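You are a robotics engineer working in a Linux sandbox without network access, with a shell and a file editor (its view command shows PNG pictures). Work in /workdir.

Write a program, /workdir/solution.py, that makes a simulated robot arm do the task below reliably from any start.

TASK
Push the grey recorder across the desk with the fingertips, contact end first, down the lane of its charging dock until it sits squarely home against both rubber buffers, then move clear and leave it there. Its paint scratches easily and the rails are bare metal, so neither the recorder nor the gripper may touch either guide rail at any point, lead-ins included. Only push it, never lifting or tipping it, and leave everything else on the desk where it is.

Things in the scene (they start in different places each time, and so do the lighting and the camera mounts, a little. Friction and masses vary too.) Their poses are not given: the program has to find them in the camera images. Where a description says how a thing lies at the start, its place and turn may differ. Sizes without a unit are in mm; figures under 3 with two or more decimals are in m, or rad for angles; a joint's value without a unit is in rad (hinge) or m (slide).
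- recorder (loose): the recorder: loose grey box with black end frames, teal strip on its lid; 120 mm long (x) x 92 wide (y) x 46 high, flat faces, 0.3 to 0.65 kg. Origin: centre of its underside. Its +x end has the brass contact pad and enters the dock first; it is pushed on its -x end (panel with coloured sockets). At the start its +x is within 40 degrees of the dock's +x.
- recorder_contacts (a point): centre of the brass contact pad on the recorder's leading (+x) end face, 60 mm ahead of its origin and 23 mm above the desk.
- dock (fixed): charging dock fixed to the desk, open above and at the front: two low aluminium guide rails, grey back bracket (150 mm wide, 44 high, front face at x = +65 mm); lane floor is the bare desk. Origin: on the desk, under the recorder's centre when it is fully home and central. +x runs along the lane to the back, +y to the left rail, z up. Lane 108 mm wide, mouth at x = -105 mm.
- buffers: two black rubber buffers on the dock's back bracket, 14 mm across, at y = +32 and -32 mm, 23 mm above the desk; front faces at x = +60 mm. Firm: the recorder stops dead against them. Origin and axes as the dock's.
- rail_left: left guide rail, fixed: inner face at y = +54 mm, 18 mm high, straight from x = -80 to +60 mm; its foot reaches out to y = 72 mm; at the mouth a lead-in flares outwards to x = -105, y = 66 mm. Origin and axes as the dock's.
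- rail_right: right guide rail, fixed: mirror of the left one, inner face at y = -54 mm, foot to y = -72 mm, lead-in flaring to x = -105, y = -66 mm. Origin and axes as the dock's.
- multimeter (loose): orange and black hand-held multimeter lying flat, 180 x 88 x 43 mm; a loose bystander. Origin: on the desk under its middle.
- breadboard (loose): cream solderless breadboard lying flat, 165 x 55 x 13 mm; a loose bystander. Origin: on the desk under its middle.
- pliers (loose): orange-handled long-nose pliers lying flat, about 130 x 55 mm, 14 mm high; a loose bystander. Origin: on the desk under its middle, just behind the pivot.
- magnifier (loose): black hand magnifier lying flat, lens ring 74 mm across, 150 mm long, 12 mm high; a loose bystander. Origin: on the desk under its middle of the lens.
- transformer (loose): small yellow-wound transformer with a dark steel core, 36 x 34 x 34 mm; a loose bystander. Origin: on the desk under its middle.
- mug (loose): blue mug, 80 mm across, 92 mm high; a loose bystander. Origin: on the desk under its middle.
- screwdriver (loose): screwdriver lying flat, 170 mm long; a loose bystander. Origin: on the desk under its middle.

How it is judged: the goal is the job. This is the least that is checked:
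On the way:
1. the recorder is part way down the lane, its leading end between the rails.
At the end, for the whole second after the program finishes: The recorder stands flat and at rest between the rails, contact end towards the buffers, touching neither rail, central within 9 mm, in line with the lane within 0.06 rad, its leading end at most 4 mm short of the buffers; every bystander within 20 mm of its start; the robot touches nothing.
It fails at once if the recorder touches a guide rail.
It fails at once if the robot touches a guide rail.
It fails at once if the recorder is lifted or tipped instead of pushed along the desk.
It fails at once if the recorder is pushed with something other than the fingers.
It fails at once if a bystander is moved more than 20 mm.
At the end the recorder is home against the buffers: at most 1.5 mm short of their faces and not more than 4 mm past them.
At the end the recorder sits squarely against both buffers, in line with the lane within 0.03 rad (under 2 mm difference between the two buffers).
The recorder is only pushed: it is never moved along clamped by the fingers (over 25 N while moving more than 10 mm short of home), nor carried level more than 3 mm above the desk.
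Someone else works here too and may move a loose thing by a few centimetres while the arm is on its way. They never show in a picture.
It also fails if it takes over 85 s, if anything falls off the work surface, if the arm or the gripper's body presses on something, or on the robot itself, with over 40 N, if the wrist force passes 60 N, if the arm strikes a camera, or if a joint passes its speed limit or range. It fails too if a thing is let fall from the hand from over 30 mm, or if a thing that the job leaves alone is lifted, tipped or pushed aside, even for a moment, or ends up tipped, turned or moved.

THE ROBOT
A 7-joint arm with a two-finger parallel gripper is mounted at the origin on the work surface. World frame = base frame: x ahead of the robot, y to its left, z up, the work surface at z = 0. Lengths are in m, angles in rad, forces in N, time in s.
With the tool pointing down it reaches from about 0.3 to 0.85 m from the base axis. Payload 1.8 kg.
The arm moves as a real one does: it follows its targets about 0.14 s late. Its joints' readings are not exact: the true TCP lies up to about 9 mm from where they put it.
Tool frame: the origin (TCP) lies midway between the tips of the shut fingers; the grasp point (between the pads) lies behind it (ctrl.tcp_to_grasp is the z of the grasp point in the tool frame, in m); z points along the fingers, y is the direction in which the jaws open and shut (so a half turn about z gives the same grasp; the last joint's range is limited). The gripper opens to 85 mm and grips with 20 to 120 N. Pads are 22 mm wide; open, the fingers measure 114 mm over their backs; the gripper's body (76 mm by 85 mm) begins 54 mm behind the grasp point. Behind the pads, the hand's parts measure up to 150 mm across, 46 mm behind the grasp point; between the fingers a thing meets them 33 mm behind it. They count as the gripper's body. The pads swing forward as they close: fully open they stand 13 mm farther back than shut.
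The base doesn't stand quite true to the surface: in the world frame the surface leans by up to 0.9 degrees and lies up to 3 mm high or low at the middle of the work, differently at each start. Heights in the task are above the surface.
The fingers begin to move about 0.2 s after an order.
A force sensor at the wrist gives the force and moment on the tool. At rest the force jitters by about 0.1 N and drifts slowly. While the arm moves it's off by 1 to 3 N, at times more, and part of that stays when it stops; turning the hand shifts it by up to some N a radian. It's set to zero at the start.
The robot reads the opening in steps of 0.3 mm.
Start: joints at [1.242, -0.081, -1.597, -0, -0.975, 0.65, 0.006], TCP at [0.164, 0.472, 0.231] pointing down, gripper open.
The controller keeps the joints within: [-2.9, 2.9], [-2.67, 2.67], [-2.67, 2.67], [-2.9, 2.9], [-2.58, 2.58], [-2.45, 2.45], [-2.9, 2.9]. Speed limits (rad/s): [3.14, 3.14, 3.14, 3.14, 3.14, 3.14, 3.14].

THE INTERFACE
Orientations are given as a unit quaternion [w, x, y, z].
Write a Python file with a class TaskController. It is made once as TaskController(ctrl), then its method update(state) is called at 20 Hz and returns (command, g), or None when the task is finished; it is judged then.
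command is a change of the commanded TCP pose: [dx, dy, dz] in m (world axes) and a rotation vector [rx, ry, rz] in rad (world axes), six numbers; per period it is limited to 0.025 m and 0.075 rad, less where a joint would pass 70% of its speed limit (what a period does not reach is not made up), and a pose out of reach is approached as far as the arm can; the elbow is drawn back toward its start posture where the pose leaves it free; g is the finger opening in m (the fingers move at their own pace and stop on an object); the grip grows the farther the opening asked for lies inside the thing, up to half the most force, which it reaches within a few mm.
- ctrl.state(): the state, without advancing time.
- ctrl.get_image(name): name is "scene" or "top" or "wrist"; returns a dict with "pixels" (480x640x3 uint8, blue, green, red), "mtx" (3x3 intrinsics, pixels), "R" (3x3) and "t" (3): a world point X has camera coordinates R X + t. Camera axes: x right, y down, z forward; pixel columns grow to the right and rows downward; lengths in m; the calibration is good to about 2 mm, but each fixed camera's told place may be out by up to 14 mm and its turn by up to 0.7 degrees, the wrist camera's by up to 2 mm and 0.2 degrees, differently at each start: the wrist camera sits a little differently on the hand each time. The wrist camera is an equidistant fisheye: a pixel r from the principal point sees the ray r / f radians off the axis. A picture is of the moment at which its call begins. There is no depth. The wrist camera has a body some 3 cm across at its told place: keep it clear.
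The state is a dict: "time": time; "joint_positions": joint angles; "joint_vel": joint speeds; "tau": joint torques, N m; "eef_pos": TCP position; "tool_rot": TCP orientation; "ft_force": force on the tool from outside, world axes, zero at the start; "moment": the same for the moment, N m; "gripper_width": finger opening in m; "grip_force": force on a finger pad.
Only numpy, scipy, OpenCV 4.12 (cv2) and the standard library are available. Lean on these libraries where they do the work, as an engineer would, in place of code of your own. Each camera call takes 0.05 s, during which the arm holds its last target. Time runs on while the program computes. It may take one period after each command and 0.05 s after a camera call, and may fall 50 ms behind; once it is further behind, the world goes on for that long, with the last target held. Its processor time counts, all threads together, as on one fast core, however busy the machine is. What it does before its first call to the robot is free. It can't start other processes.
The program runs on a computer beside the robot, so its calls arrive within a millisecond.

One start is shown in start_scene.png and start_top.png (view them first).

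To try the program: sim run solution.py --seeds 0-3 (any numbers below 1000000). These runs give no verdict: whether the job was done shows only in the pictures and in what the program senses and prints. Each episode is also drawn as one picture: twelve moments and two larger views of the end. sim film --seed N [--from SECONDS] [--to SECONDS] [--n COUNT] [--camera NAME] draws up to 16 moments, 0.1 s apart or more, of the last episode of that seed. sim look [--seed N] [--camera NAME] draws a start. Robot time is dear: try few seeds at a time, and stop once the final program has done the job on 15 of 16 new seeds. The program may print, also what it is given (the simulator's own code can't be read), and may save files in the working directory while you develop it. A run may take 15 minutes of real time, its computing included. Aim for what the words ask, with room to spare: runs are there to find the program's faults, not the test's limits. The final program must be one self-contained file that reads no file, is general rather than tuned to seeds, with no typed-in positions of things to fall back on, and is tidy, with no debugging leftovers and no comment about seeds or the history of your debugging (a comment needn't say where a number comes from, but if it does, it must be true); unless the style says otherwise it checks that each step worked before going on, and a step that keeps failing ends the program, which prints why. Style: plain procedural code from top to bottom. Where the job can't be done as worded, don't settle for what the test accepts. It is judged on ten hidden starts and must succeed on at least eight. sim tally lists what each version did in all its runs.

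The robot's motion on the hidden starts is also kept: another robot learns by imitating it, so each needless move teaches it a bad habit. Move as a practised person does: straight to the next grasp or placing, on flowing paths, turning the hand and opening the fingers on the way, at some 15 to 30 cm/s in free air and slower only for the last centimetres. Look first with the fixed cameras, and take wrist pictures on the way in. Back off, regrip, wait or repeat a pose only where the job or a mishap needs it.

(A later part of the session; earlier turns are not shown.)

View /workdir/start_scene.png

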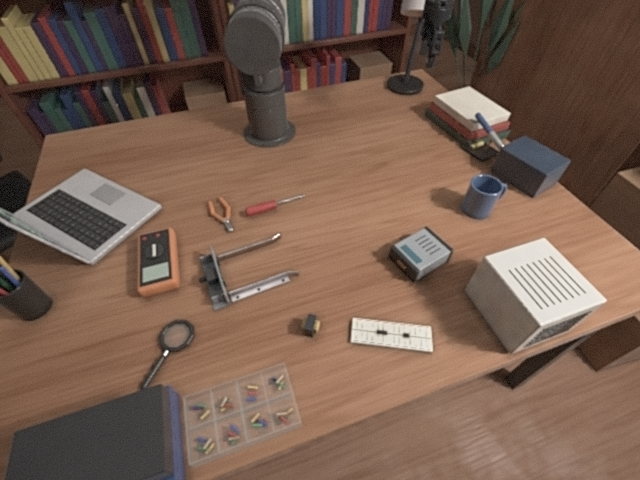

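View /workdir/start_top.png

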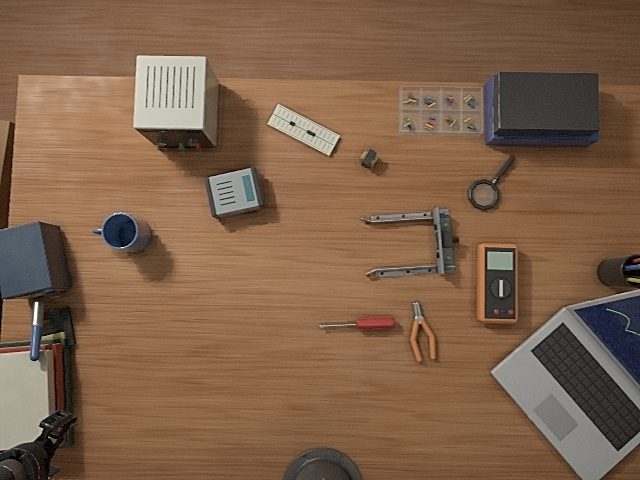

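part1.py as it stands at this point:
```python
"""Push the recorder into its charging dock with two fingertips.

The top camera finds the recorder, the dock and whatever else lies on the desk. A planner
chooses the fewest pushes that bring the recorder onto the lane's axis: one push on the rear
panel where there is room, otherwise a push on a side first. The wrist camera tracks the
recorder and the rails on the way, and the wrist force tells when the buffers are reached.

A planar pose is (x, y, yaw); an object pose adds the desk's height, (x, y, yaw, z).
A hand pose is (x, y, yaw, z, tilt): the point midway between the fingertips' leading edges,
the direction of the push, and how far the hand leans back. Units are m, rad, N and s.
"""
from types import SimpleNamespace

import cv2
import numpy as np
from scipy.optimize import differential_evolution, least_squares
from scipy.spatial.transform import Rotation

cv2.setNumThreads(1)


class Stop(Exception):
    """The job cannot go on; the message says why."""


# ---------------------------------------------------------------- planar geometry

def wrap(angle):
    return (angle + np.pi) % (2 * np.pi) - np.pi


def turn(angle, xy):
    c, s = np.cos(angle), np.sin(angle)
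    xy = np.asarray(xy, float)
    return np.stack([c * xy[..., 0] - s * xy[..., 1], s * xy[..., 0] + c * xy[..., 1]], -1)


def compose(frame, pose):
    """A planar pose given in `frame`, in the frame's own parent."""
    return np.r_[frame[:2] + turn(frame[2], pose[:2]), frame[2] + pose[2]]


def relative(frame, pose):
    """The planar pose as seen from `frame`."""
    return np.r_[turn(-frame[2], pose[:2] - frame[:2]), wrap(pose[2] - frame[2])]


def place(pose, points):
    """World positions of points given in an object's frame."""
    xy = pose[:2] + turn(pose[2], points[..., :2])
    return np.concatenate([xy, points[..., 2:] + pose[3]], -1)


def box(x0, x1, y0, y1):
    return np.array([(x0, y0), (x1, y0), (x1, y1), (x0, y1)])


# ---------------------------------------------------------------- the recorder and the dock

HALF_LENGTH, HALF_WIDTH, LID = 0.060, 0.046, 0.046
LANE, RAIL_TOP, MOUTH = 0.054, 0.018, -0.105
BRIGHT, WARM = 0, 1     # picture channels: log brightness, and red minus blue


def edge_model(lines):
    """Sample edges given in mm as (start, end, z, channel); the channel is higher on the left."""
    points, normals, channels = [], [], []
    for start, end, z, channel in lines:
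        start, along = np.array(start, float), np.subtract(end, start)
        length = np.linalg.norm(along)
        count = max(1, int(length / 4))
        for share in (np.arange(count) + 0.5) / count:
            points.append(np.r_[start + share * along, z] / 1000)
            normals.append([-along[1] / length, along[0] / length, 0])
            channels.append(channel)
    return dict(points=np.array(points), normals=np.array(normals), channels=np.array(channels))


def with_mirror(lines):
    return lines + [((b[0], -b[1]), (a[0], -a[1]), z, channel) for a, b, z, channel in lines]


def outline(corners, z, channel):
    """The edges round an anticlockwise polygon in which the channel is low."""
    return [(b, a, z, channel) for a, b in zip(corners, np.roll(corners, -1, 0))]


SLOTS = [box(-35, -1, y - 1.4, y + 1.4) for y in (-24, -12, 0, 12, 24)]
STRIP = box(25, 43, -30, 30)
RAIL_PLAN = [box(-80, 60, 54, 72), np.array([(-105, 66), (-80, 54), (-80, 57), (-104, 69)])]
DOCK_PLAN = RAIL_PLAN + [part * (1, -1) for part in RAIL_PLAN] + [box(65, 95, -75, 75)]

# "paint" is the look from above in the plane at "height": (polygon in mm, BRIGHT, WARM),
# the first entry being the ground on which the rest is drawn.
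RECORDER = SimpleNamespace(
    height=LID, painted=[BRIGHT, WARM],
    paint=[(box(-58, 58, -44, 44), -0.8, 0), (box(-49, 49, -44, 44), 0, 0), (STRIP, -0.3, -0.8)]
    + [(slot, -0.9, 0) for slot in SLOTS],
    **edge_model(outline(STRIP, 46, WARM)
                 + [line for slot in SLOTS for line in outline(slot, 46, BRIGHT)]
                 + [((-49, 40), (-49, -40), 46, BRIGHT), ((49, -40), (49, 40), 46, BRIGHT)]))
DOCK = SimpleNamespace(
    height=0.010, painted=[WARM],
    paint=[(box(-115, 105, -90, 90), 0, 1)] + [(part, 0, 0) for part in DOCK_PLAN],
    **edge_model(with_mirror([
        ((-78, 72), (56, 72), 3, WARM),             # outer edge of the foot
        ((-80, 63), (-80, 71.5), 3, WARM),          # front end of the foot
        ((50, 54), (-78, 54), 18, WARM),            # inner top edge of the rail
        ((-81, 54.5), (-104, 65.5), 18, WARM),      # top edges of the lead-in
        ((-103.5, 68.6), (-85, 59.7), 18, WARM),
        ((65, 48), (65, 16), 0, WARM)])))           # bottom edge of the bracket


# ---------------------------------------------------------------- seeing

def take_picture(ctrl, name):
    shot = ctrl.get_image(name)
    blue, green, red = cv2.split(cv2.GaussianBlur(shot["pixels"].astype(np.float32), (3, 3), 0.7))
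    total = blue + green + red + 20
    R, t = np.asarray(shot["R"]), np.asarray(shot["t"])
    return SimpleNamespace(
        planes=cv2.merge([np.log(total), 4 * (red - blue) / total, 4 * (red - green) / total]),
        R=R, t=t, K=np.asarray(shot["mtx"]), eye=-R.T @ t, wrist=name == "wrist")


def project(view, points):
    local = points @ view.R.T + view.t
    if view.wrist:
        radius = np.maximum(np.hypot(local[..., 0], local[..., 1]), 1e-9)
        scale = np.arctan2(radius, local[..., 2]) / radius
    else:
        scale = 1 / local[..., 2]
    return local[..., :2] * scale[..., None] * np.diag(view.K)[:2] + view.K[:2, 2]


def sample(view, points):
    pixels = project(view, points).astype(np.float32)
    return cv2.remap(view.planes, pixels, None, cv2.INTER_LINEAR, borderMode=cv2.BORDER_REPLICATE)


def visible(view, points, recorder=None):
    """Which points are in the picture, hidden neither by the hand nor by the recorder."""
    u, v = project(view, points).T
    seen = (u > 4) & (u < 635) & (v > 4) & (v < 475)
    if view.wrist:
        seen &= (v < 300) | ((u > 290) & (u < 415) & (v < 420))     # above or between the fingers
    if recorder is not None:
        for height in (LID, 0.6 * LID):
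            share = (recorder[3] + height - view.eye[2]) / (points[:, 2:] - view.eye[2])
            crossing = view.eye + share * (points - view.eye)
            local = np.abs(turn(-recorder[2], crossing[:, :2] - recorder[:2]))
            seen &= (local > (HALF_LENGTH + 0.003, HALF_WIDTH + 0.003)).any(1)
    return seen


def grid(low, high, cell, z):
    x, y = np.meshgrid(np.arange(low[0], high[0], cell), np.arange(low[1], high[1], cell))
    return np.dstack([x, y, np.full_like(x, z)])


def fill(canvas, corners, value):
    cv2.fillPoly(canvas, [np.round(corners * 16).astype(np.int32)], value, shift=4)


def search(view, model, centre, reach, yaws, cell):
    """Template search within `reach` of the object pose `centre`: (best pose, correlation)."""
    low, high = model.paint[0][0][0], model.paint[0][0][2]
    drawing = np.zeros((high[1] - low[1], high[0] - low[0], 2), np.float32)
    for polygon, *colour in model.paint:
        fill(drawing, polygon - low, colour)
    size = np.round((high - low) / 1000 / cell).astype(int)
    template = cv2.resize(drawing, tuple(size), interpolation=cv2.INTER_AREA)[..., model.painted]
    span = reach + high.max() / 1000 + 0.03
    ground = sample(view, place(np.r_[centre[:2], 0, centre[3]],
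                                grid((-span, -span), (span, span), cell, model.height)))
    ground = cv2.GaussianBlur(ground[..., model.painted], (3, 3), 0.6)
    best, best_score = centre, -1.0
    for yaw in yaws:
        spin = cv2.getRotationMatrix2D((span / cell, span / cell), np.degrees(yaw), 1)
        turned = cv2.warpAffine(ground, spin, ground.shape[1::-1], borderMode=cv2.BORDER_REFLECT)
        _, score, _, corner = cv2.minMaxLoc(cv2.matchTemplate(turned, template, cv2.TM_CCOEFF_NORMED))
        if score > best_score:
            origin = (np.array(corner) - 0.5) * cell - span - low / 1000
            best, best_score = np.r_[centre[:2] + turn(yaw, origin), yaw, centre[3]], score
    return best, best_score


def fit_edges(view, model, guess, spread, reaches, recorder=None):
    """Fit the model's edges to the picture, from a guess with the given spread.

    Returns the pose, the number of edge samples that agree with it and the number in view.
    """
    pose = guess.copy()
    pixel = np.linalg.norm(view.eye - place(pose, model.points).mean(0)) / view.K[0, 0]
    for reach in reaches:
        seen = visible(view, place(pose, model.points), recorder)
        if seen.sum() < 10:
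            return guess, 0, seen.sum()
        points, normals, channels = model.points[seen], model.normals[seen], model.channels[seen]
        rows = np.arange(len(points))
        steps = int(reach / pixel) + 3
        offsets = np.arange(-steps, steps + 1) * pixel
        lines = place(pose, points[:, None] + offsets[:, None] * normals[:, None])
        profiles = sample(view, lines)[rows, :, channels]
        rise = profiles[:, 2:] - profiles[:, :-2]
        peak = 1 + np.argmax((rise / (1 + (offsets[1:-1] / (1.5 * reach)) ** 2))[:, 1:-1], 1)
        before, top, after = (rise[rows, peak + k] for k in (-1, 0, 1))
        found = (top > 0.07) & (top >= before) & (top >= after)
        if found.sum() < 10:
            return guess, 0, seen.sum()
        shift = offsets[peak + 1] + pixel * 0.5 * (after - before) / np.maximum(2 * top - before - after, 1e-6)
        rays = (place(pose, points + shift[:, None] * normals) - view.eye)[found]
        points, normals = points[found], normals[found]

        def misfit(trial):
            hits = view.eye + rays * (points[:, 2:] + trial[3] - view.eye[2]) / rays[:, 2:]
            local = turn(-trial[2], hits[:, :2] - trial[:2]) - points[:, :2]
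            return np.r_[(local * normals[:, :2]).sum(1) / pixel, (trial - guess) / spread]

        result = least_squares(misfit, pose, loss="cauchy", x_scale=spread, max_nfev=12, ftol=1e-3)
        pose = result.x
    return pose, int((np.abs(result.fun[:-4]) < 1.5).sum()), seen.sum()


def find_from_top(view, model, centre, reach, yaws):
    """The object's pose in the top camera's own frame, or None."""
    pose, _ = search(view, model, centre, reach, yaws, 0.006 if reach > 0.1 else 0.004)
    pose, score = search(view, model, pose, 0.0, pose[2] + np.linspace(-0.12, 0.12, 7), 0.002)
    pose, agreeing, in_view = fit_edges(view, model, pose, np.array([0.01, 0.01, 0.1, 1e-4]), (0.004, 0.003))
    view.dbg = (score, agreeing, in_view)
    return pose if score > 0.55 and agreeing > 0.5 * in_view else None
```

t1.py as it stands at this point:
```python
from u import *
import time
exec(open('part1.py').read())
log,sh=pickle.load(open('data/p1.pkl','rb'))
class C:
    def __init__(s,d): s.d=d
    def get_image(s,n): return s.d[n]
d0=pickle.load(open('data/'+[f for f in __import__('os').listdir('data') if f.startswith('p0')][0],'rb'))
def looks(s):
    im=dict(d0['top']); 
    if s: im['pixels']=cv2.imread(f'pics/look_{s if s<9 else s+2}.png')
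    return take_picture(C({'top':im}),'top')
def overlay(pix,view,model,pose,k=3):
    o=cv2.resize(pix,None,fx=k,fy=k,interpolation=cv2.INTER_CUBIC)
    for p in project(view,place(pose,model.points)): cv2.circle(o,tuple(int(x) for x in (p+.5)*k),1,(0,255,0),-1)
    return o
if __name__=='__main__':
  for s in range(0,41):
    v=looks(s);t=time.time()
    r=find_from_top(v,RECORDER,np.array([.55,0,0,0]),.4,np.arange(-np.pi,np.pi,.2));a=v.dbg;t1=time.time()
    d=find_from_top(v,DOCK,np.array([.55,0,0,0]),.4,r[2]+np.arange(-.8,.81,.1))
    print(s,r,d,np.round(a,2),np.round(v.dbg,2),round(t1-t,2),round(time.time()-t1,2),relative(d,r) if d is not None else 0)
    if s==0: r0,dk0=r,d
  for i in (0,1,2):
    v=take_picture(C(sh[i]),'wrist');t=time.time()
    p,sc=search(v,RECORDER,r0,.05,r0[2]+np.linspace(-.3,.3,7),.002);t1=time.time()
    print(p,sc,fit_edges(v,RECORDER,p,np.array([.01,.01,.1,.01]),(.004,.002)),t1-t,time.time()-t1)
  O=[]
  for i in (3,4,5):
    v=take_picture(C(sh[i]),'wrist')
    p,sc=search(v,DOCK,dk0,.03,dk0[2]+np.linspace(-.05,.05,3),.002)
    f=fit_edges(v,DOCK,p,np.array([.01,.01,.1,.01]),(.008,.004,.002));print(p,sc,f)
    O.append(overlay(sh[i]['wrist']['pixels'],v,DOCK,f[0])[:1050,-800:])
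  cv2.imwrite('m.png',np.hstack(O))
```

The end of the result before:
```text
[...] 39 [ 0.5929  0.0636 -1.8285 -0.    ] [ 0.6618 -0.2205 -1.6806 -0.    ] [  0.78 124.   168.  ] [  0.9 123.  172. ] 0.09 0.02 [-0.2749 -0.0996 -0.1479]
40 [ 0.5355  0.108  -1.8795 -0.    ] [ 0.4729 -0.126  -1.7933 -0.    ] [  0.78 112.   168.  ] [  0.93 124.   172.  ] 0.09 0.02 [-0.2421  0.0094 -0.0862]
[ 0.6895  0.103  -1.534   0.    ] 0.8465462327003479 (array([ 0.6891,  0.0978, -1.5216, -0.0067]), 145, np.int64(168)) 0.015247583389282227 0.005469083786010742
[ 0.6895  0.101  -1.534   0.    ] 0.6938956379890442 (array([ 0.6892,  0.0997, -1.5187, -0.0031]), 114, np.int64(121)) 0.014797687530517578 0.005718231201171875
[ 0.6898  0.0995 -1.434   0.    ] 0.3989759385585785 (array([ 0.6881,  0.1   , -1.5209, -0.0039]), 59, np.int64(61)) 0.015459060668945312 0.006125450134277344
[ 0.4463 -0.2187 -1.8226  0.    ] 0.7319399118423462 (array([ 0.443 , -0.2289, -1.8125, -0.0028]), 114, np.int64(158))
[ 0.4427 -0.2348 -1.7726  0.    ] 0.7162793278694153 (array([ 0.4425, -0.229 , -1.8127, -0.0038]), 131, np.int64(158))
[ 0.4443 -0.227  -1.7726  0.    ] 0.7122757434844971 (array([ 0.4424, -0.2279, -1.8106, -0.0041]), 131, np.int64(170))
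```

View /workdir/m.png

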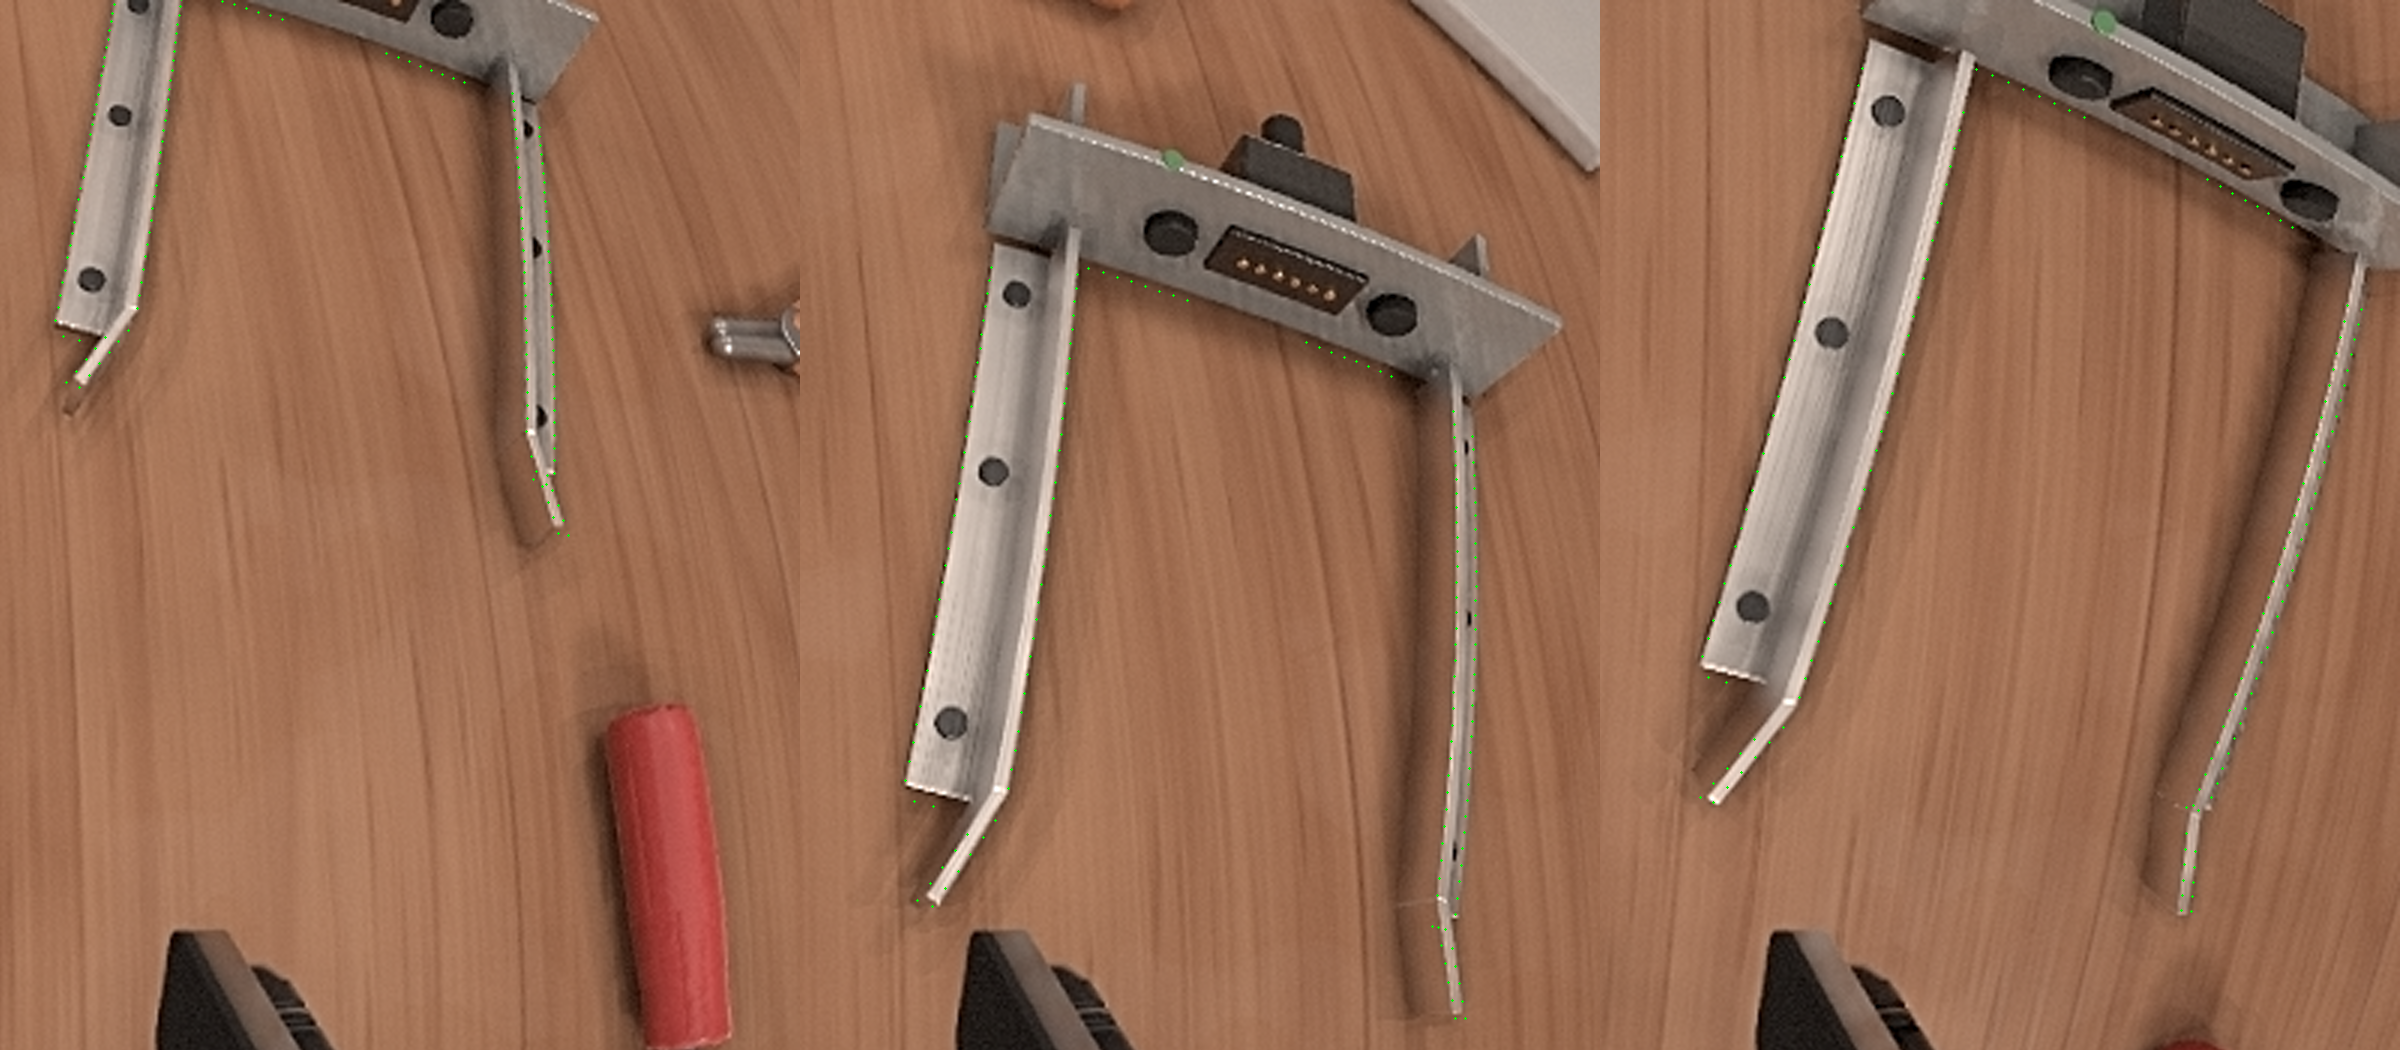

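```bash
cd /workdir; cat > t2.py <<'E'
from t1 import *
import t1
O=[]
for i,p in ((4,[0.4425, -0.229 , -1.8127, -0.0038]),(5,[0.4424, -0.2279, -1.8106, -0.0041])):
    p=np.array(p)
    for z in (.003,.018):
        a=rect(sh[i]['wrist'],p[:3],p[3]+z,1,.12,.085,4000)[:680,:960]
        for x in range(-120,121,20): cv2.line(a,(480+x*4,300),(480+x*4,380),(0,255,0),1)
        O.append(a)
cv2.imwrite('m.png',np.vstack([np.hstack(O[:2]),np.hstack(O[2:])]))
a=rect(sh[6]['wrist'],p[:3],p[3]+.003,1,.12,.085,4000);cv2.imwrite('m0.png',a)
for sp,fx,ty in ((12,49,30),(11.96,48,29.4),(11.8,48,29.4)):
  SL=[box(-33.8,-.4,y*sp-1.4,y*sp+1.4) for y in range(-2,3)]
  M=SimpleNamespace(**edge_model(outline(box(25.2,42.8,-ty,ty), 46, WARM)+[l for s in SL for l in outline(s,46,BRIGHT)]+[((-fx,40),(-fx,-40),46,BRIGHT),((fx,-40),(fx,40),46,BRIGHT)]))
  for i in (0,1,2):
    v=take_picture(C(sh[i]),'wrist')
    print(sp,fit_edges(v,M,np.array([0.6891,0.099,-1.52,-0.002]),np.array([.01,.01,.1,.01]),(.004,.002,.002)))
E
python3 t2.py
```

View /workdir/m.png

```text
12 (array([ 0.6892,  0.0985, -1.5183, -0.0054]), 158, np.int64(168))
12 (array([ 0.6891,  0.0995, -1.5173, -0.0037]), 119, np.int64(122))
12 (array([ 0.6881,  0.1   , -1.5202, -0.0043]), 54, np.int64(59))
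11.96 (array([ 0.6892,  0.1007, -1.5221, -0.0023]), 159, np.int64(166))
11.96 (array([ 0.6891,  0.1012, -1.5198, -0.0023]), 115, np.int64(121))
11.96 (array([ 0.6881,  0.1011, -1.5207, -0.0036]), 61, np.int64(61))
11.8 (array([ 0.6892,  0.1011, -1.5219, -0.0016]), 155, np.int64(166))
11.8 (array([ 0.6893,  0.1025, -1.5185, -0.0003]), 118, np.int64(121))
11.8 (array([ 0.6884,  0.1015, -1.5204, -0.0012]), 60, np.int64(60))
```

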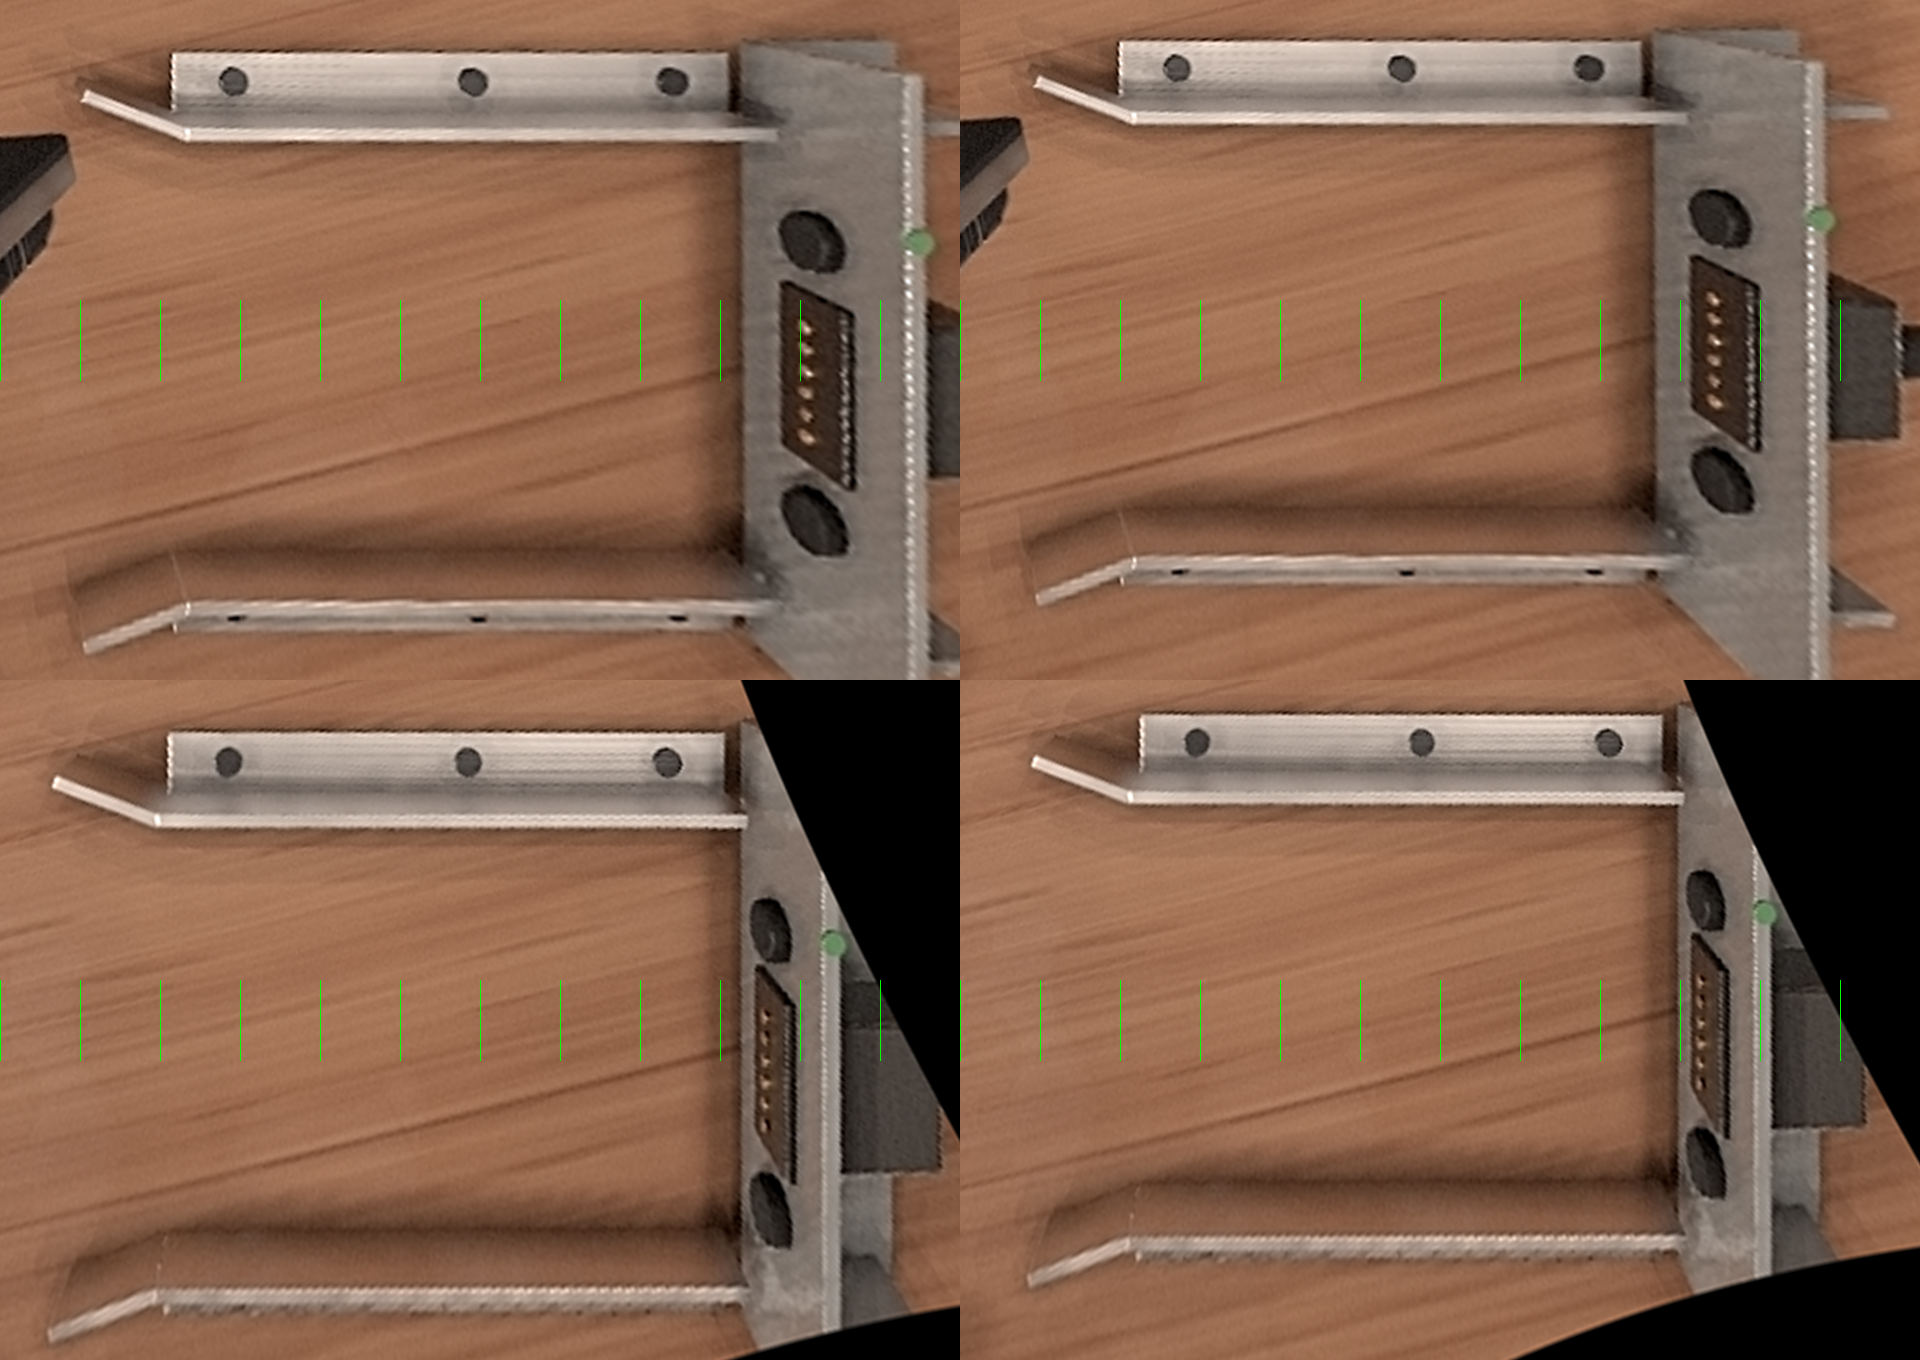

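```bash
cd /workdir; python3 - <<'E'
s=open('part1.py').read()
a=s.index('SLOTS =');b=s.index('# ---------------------------------------------------------------- seeing')
s=s[:a]+'''# Markings on the lid and screw heads on the rails, in mm, measured from wrist pictures.
SLOTS = [box(-33.8, -0.4, y - 1.4, y + 1.4) for y in 11.96 * np.arange(-2, 3)]
STRIP = box(25.2, 42.8, -29.4, 29.4)
SCREWS = [(x, 64.5) + turn(np.arange(6) * np.pi / 3 + np.pi / 6, (4, 0)) for x in (-65, -5, 45)]
RAIL_PLAN = [box(-80, 60, 54, 72), np.array([(-105, 66), (-80, 54), (-80, 57), (-104, 69)])]
DOCK_PLAN = RAIL_PLAN + [part * (1, -1) for part in RAIL_PLAN] + [box(65, 100, -75, 75)]

# "paint" is the look from above in the plane at "height", as (polygon in mm, BRIGHT, WARM);
# its first entry is the ground on which the rest is drawn.
RECORDER = SimpleNamespace(
    height=LID, painted=[BRIGHT, WARM],
    paint=[(box(-58, 58, -44, 44), -0.8, 0), (box(-48, 48, -44, 44), 0, 0), (STRIP, -0.3, -0.8)]
    + [(slot, -0.9, 0) for slot in SLOTS],
    **edge_model(outline(STRIP, 46, WARM)
                 + [line for slot in SLOTS for line in outline(slot, 46, BRIGHT)]
                 + [((-48, 40), (-48, -40), 46, BRIGHT), ((48, -40), (48, 40), 46, BRIGHT)]))
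DOCK = SimpleNamespace(
    height=0.010, painted=[WARM],
    paint=[(box(-115, 110, -90, 90), 0, 1)] + [(part, 0, 0) for part in DOCK_PLAN],
    **edge_model(with_mirror(
        [((-78, 72), (56, 72), 3, WARM),            # outer edge of the foot
         ((-80, 72), (-80, 63), 3, BRIGHT),         # front end of the foot
         ((50, 54), (-78, 54), 18, WARM),           # inner top edge of the rail
         ((-104, 65.5), (-81, 54.5), 18, BRIGHT),   # top edges of the lead-in
         ((-85, 59.7), (-103.5, 68.6), 18, BRIGHT)]
        + [line for screw in SCREWS for line in outline(screw, 4, BRIGHT)])))


'''+s[b:]
open('part1.py','w').write(s)
E
cat > part2.py <<'E'


# ---------------------------------------------------------------- what else is on the desk

MAP_LOW, MAP_HIGH, MAP_CELL = np.array([-0.80, -0.46]), np.array([0.20, 0.46]), 0.002
HEIGHTS = np.array([0.014, 0.044, 0.095, 0.160])    # breadboard, small things, mug, big things


def disc(diameter):
    size = int(diameter / MAP_CELL) | 1
    return cv2.getStructuringElement(cv2.MORPH_ELLIPSE, (size, size))


def distance_to(mask):
    return cv2.distanceTransform((mask == 0).astype(np.uint8), cv2.DIST_L2, 5) * MAP_CELL


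def plan_view(view, dock):
    """The top picture laid out in the dock's frame."""
    return sample(view, place(dock, grid(MAP_LOW, MAP_HIGH, MAP_CELL, 0.0)))


def dock_mask(shape):
    mask = np.zeros(shape, np.uint8)
    for part in DOCK_PLAN:
        fill(mask, (part / 1000 - MAP_LOW) / MAP_CELL, 1)
    return mask


def silhouette(view, dock, pose, corners, height):
    """The map cells that an upright block at `pose` covers in the top picture."""
    bottom = pose[:2] + turn(pose[2], corners)
    top = view.eye[:2] + (bottom - view.eye[:2]) * view.eye[2] / (view.eye[2] - height)
    cells = (turn(-dock[2], np.vstack([bottom, top]) - dock[:2]) - MAP_LOW) / MAP_CELL
    return cv2.convexHull(cells.astype(np.float32))[:, 0]


def find_clutter(view, dock, recorder):
    """For each map cell, 0 on bare desk or else 1 + the index in HEIGHTS of what stands there."""
    ground = plan_view(view, dock)
    coarse = np.clip(ground[::4, ::4] * 40 + (0, 128, 128), 0, 255).astype(np.uint8)
    wood = cv2.resize(cv2.medianBlur(coarse, 61), ground.shape[1::-1]).astype(np.float32)
    wood = (wood - np.float32((0, 128, 128))) / 40
    warmth = ground[..., WARM] / np.maximum(wood[..., WARM], 0.4)
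    brighter = ground[..., BRIGHT] - wood[..., BRIGHT]
    mask = ((warmth < 0.55) | (warmth > 1.55) | (ground[..., 2] > 1.7 * np.maximum(wood[..., 2], 0.3))
            | (ground[..., 2] < 0.5 * wood[..., 2])).astype(np.uint8)

    known = np.zeros_like(mask)
    fill(known, silhouette(view, dock, recorder, box(-HALF_LENGTH, HALF_LENGTH, -HALF_WIDTH, HALF_WIDTH), LID), 1)
    for part in DOCK_PLAN:
        fill(known, silhouette(view, dock, dock, part / 1000, LID if part[:, 0].min() > 0 else RAIL_TOP), 1)
    mask[distance_to(known) < 0.007] = 0

    things = np.zeros_like(mask)
    for contour in cv2.findContours(cv2.morphologyEx(mask, cv2.MORPH_CLOSE, disc(0.007)),
                                    cv2.RETR_EXTERNAL, cv2.CHAIN_APPROX_SIMPLE)[0]:
        if cv2.contourArea(contour) * MAP_CELL ** 2 > 1e-4:
            cv2.drawContours(things, [contour], -1, 1, cv2.FILLED)

    def thick(region, diameter):
        return distance_to(distance_to(region == 0) > diameter / 2) < diameter / 2 + 0.008

    clutter = 2 * things
    clutter[thick(things & (cv2.blur(brighter, (5, 5)) > 0.15), 0.035) & (things > 0)] = 1
    clutter[thick(things, 0.072) & (things > 0)] = 3
    clutter[thick(things, 0.125) & (things > 0)] = 4
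    return clutter
E
cat > t3.py <<'E'
from t1 import *
import sys
exec(open('part2.py').read())
O=[];R={}
for s in range(0,41):
    v=looks(s)
    r=find_from_top(v,RECORDER,np.array([.55,0,0,0]),.4,np.arange(-np.pi,np.pi,.2))
    d=find_from_top(v,DOCK,np.array([.55,0,0,0]),.4,r[2]+np.arange(-.8,.81,.1)); 
    if d is None: print(s,v.dbg);continue
    t=time.time();c=find_clutter(v,d,r);t=time.time()-t
    pix=d0['top']['pixels'] if s==0 else cv2.imread(f'pics/look_{s if s<9 else s+2}.png')
    g=cv2.remap(pix,project(v,place(d,grid(MAP_LOW,MAP_HIGH,MAP_CELL,0.))).astype(np.float32),None,1)
    R[s]=(r,d,c,g.copy())
    for k,col in enumerate([(0,255,0),(0,255,255),(255,0,255),(255,0,0)]):
        cv2.drawContours(g,cv2.findContours((c==k+1).astype(np.uint8),cv2.RETR_LIST,1)[0],-1,col,1)
    g=g[::-1][40:-40,60:460].copy();cv2.putText(g,str(s),(5,370),0,1,(255,255,255),2);O.append(g)
    print(s,np.round(v.dbg,2),round(t,3),end='; ')
pickle.dump(R,open('data/lay.pkl','wb'))
for k in range(2): cv2.imwrite(f'm{k}.png',np.vstack([np.hstack(O[1+k*20+r*5:1+k*20+r*5+5]) for r in range(4)]))
E
python3 t3.py
```

View /workdir/m0.png

View /workdir/m1.png

```text
0 [  0.94 180.   192.  ] 0.032; 1 [  0.94 176.   192.  ] 0.036; 2 [  0.92 115.   192.  ] 0.029; 3 [  0.94 136.   192.  ] 0.033; 4 [  0.89 126.   192.  ] 0.025; 5 [  0.94 153.   192.  ] 0.025; 6 [  0.94 144.   192.  ] 0.031; 7 [  0.94 135.   192.  ] 0.029; 8 [  0.94 162.   192.  ] 0.026; 9 [  0.92 156.   192.  ] 0.031; 10 [  0.94 153.   192.  ] 0.025; 11 [  0.94 106.   192.  ] 0.026; 12 [  0.93 156.   192.  ] 0.024; 13 [  0.94 159.   192.  ] 0.022; 14 [  0.95 182.   192.  ] 0.025; 15 [  0.93 162.   192.  ] 0.027; 16 [  0.92 126.   192.  ] 0.028; 17 [  0.94 168.   192.  ] 0.025; 18 [  0.94 158.   192.  ] 0.027; 19 [  0.94 157.   192.  ] 0.028; 20 [  0.93 141.   192.  ] 0.029; 21 [  0.94 177.   192.  ] 0.032; 22 [  0.95 127.   192.  ] 0.024; 23 [  0.94 168.   192.  ] 0.027; 24 [  0.93 149.   192.  ] 0.03; 25 [  0.93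 146.   192.  ] 0.028; 26 [  0.94 162.   192.  ] 0.027; 27 [  0.93 157.   192.  ] 0.025; 28 [  0.94 171.   192.  ] 0.029; 29 [  0.94 166.   192.  ] 0.026; 30 [  0.92 165.   192.  ] 0.027; 31 [  0.93 152.   192.  ] 0.026; 32 [  0.95 158.   192.  ] 0.027; 33 [  0.94 144.   192.  ] 0.027; 34 [  0.93 150.   192.  ] 0.025; 35 [  0.94 154.   192.  ] 0.023; 36 [  0.95 139.   192.  ] 0.027; 37 [  0.94 174.   192.  ] 0.024; 38 [  0.93 146.   192.  ] 0.03; 39 [  0.92 145.   192.  ] 0.027; 40 [  0.94 154.   192.  ] 0.028;
```

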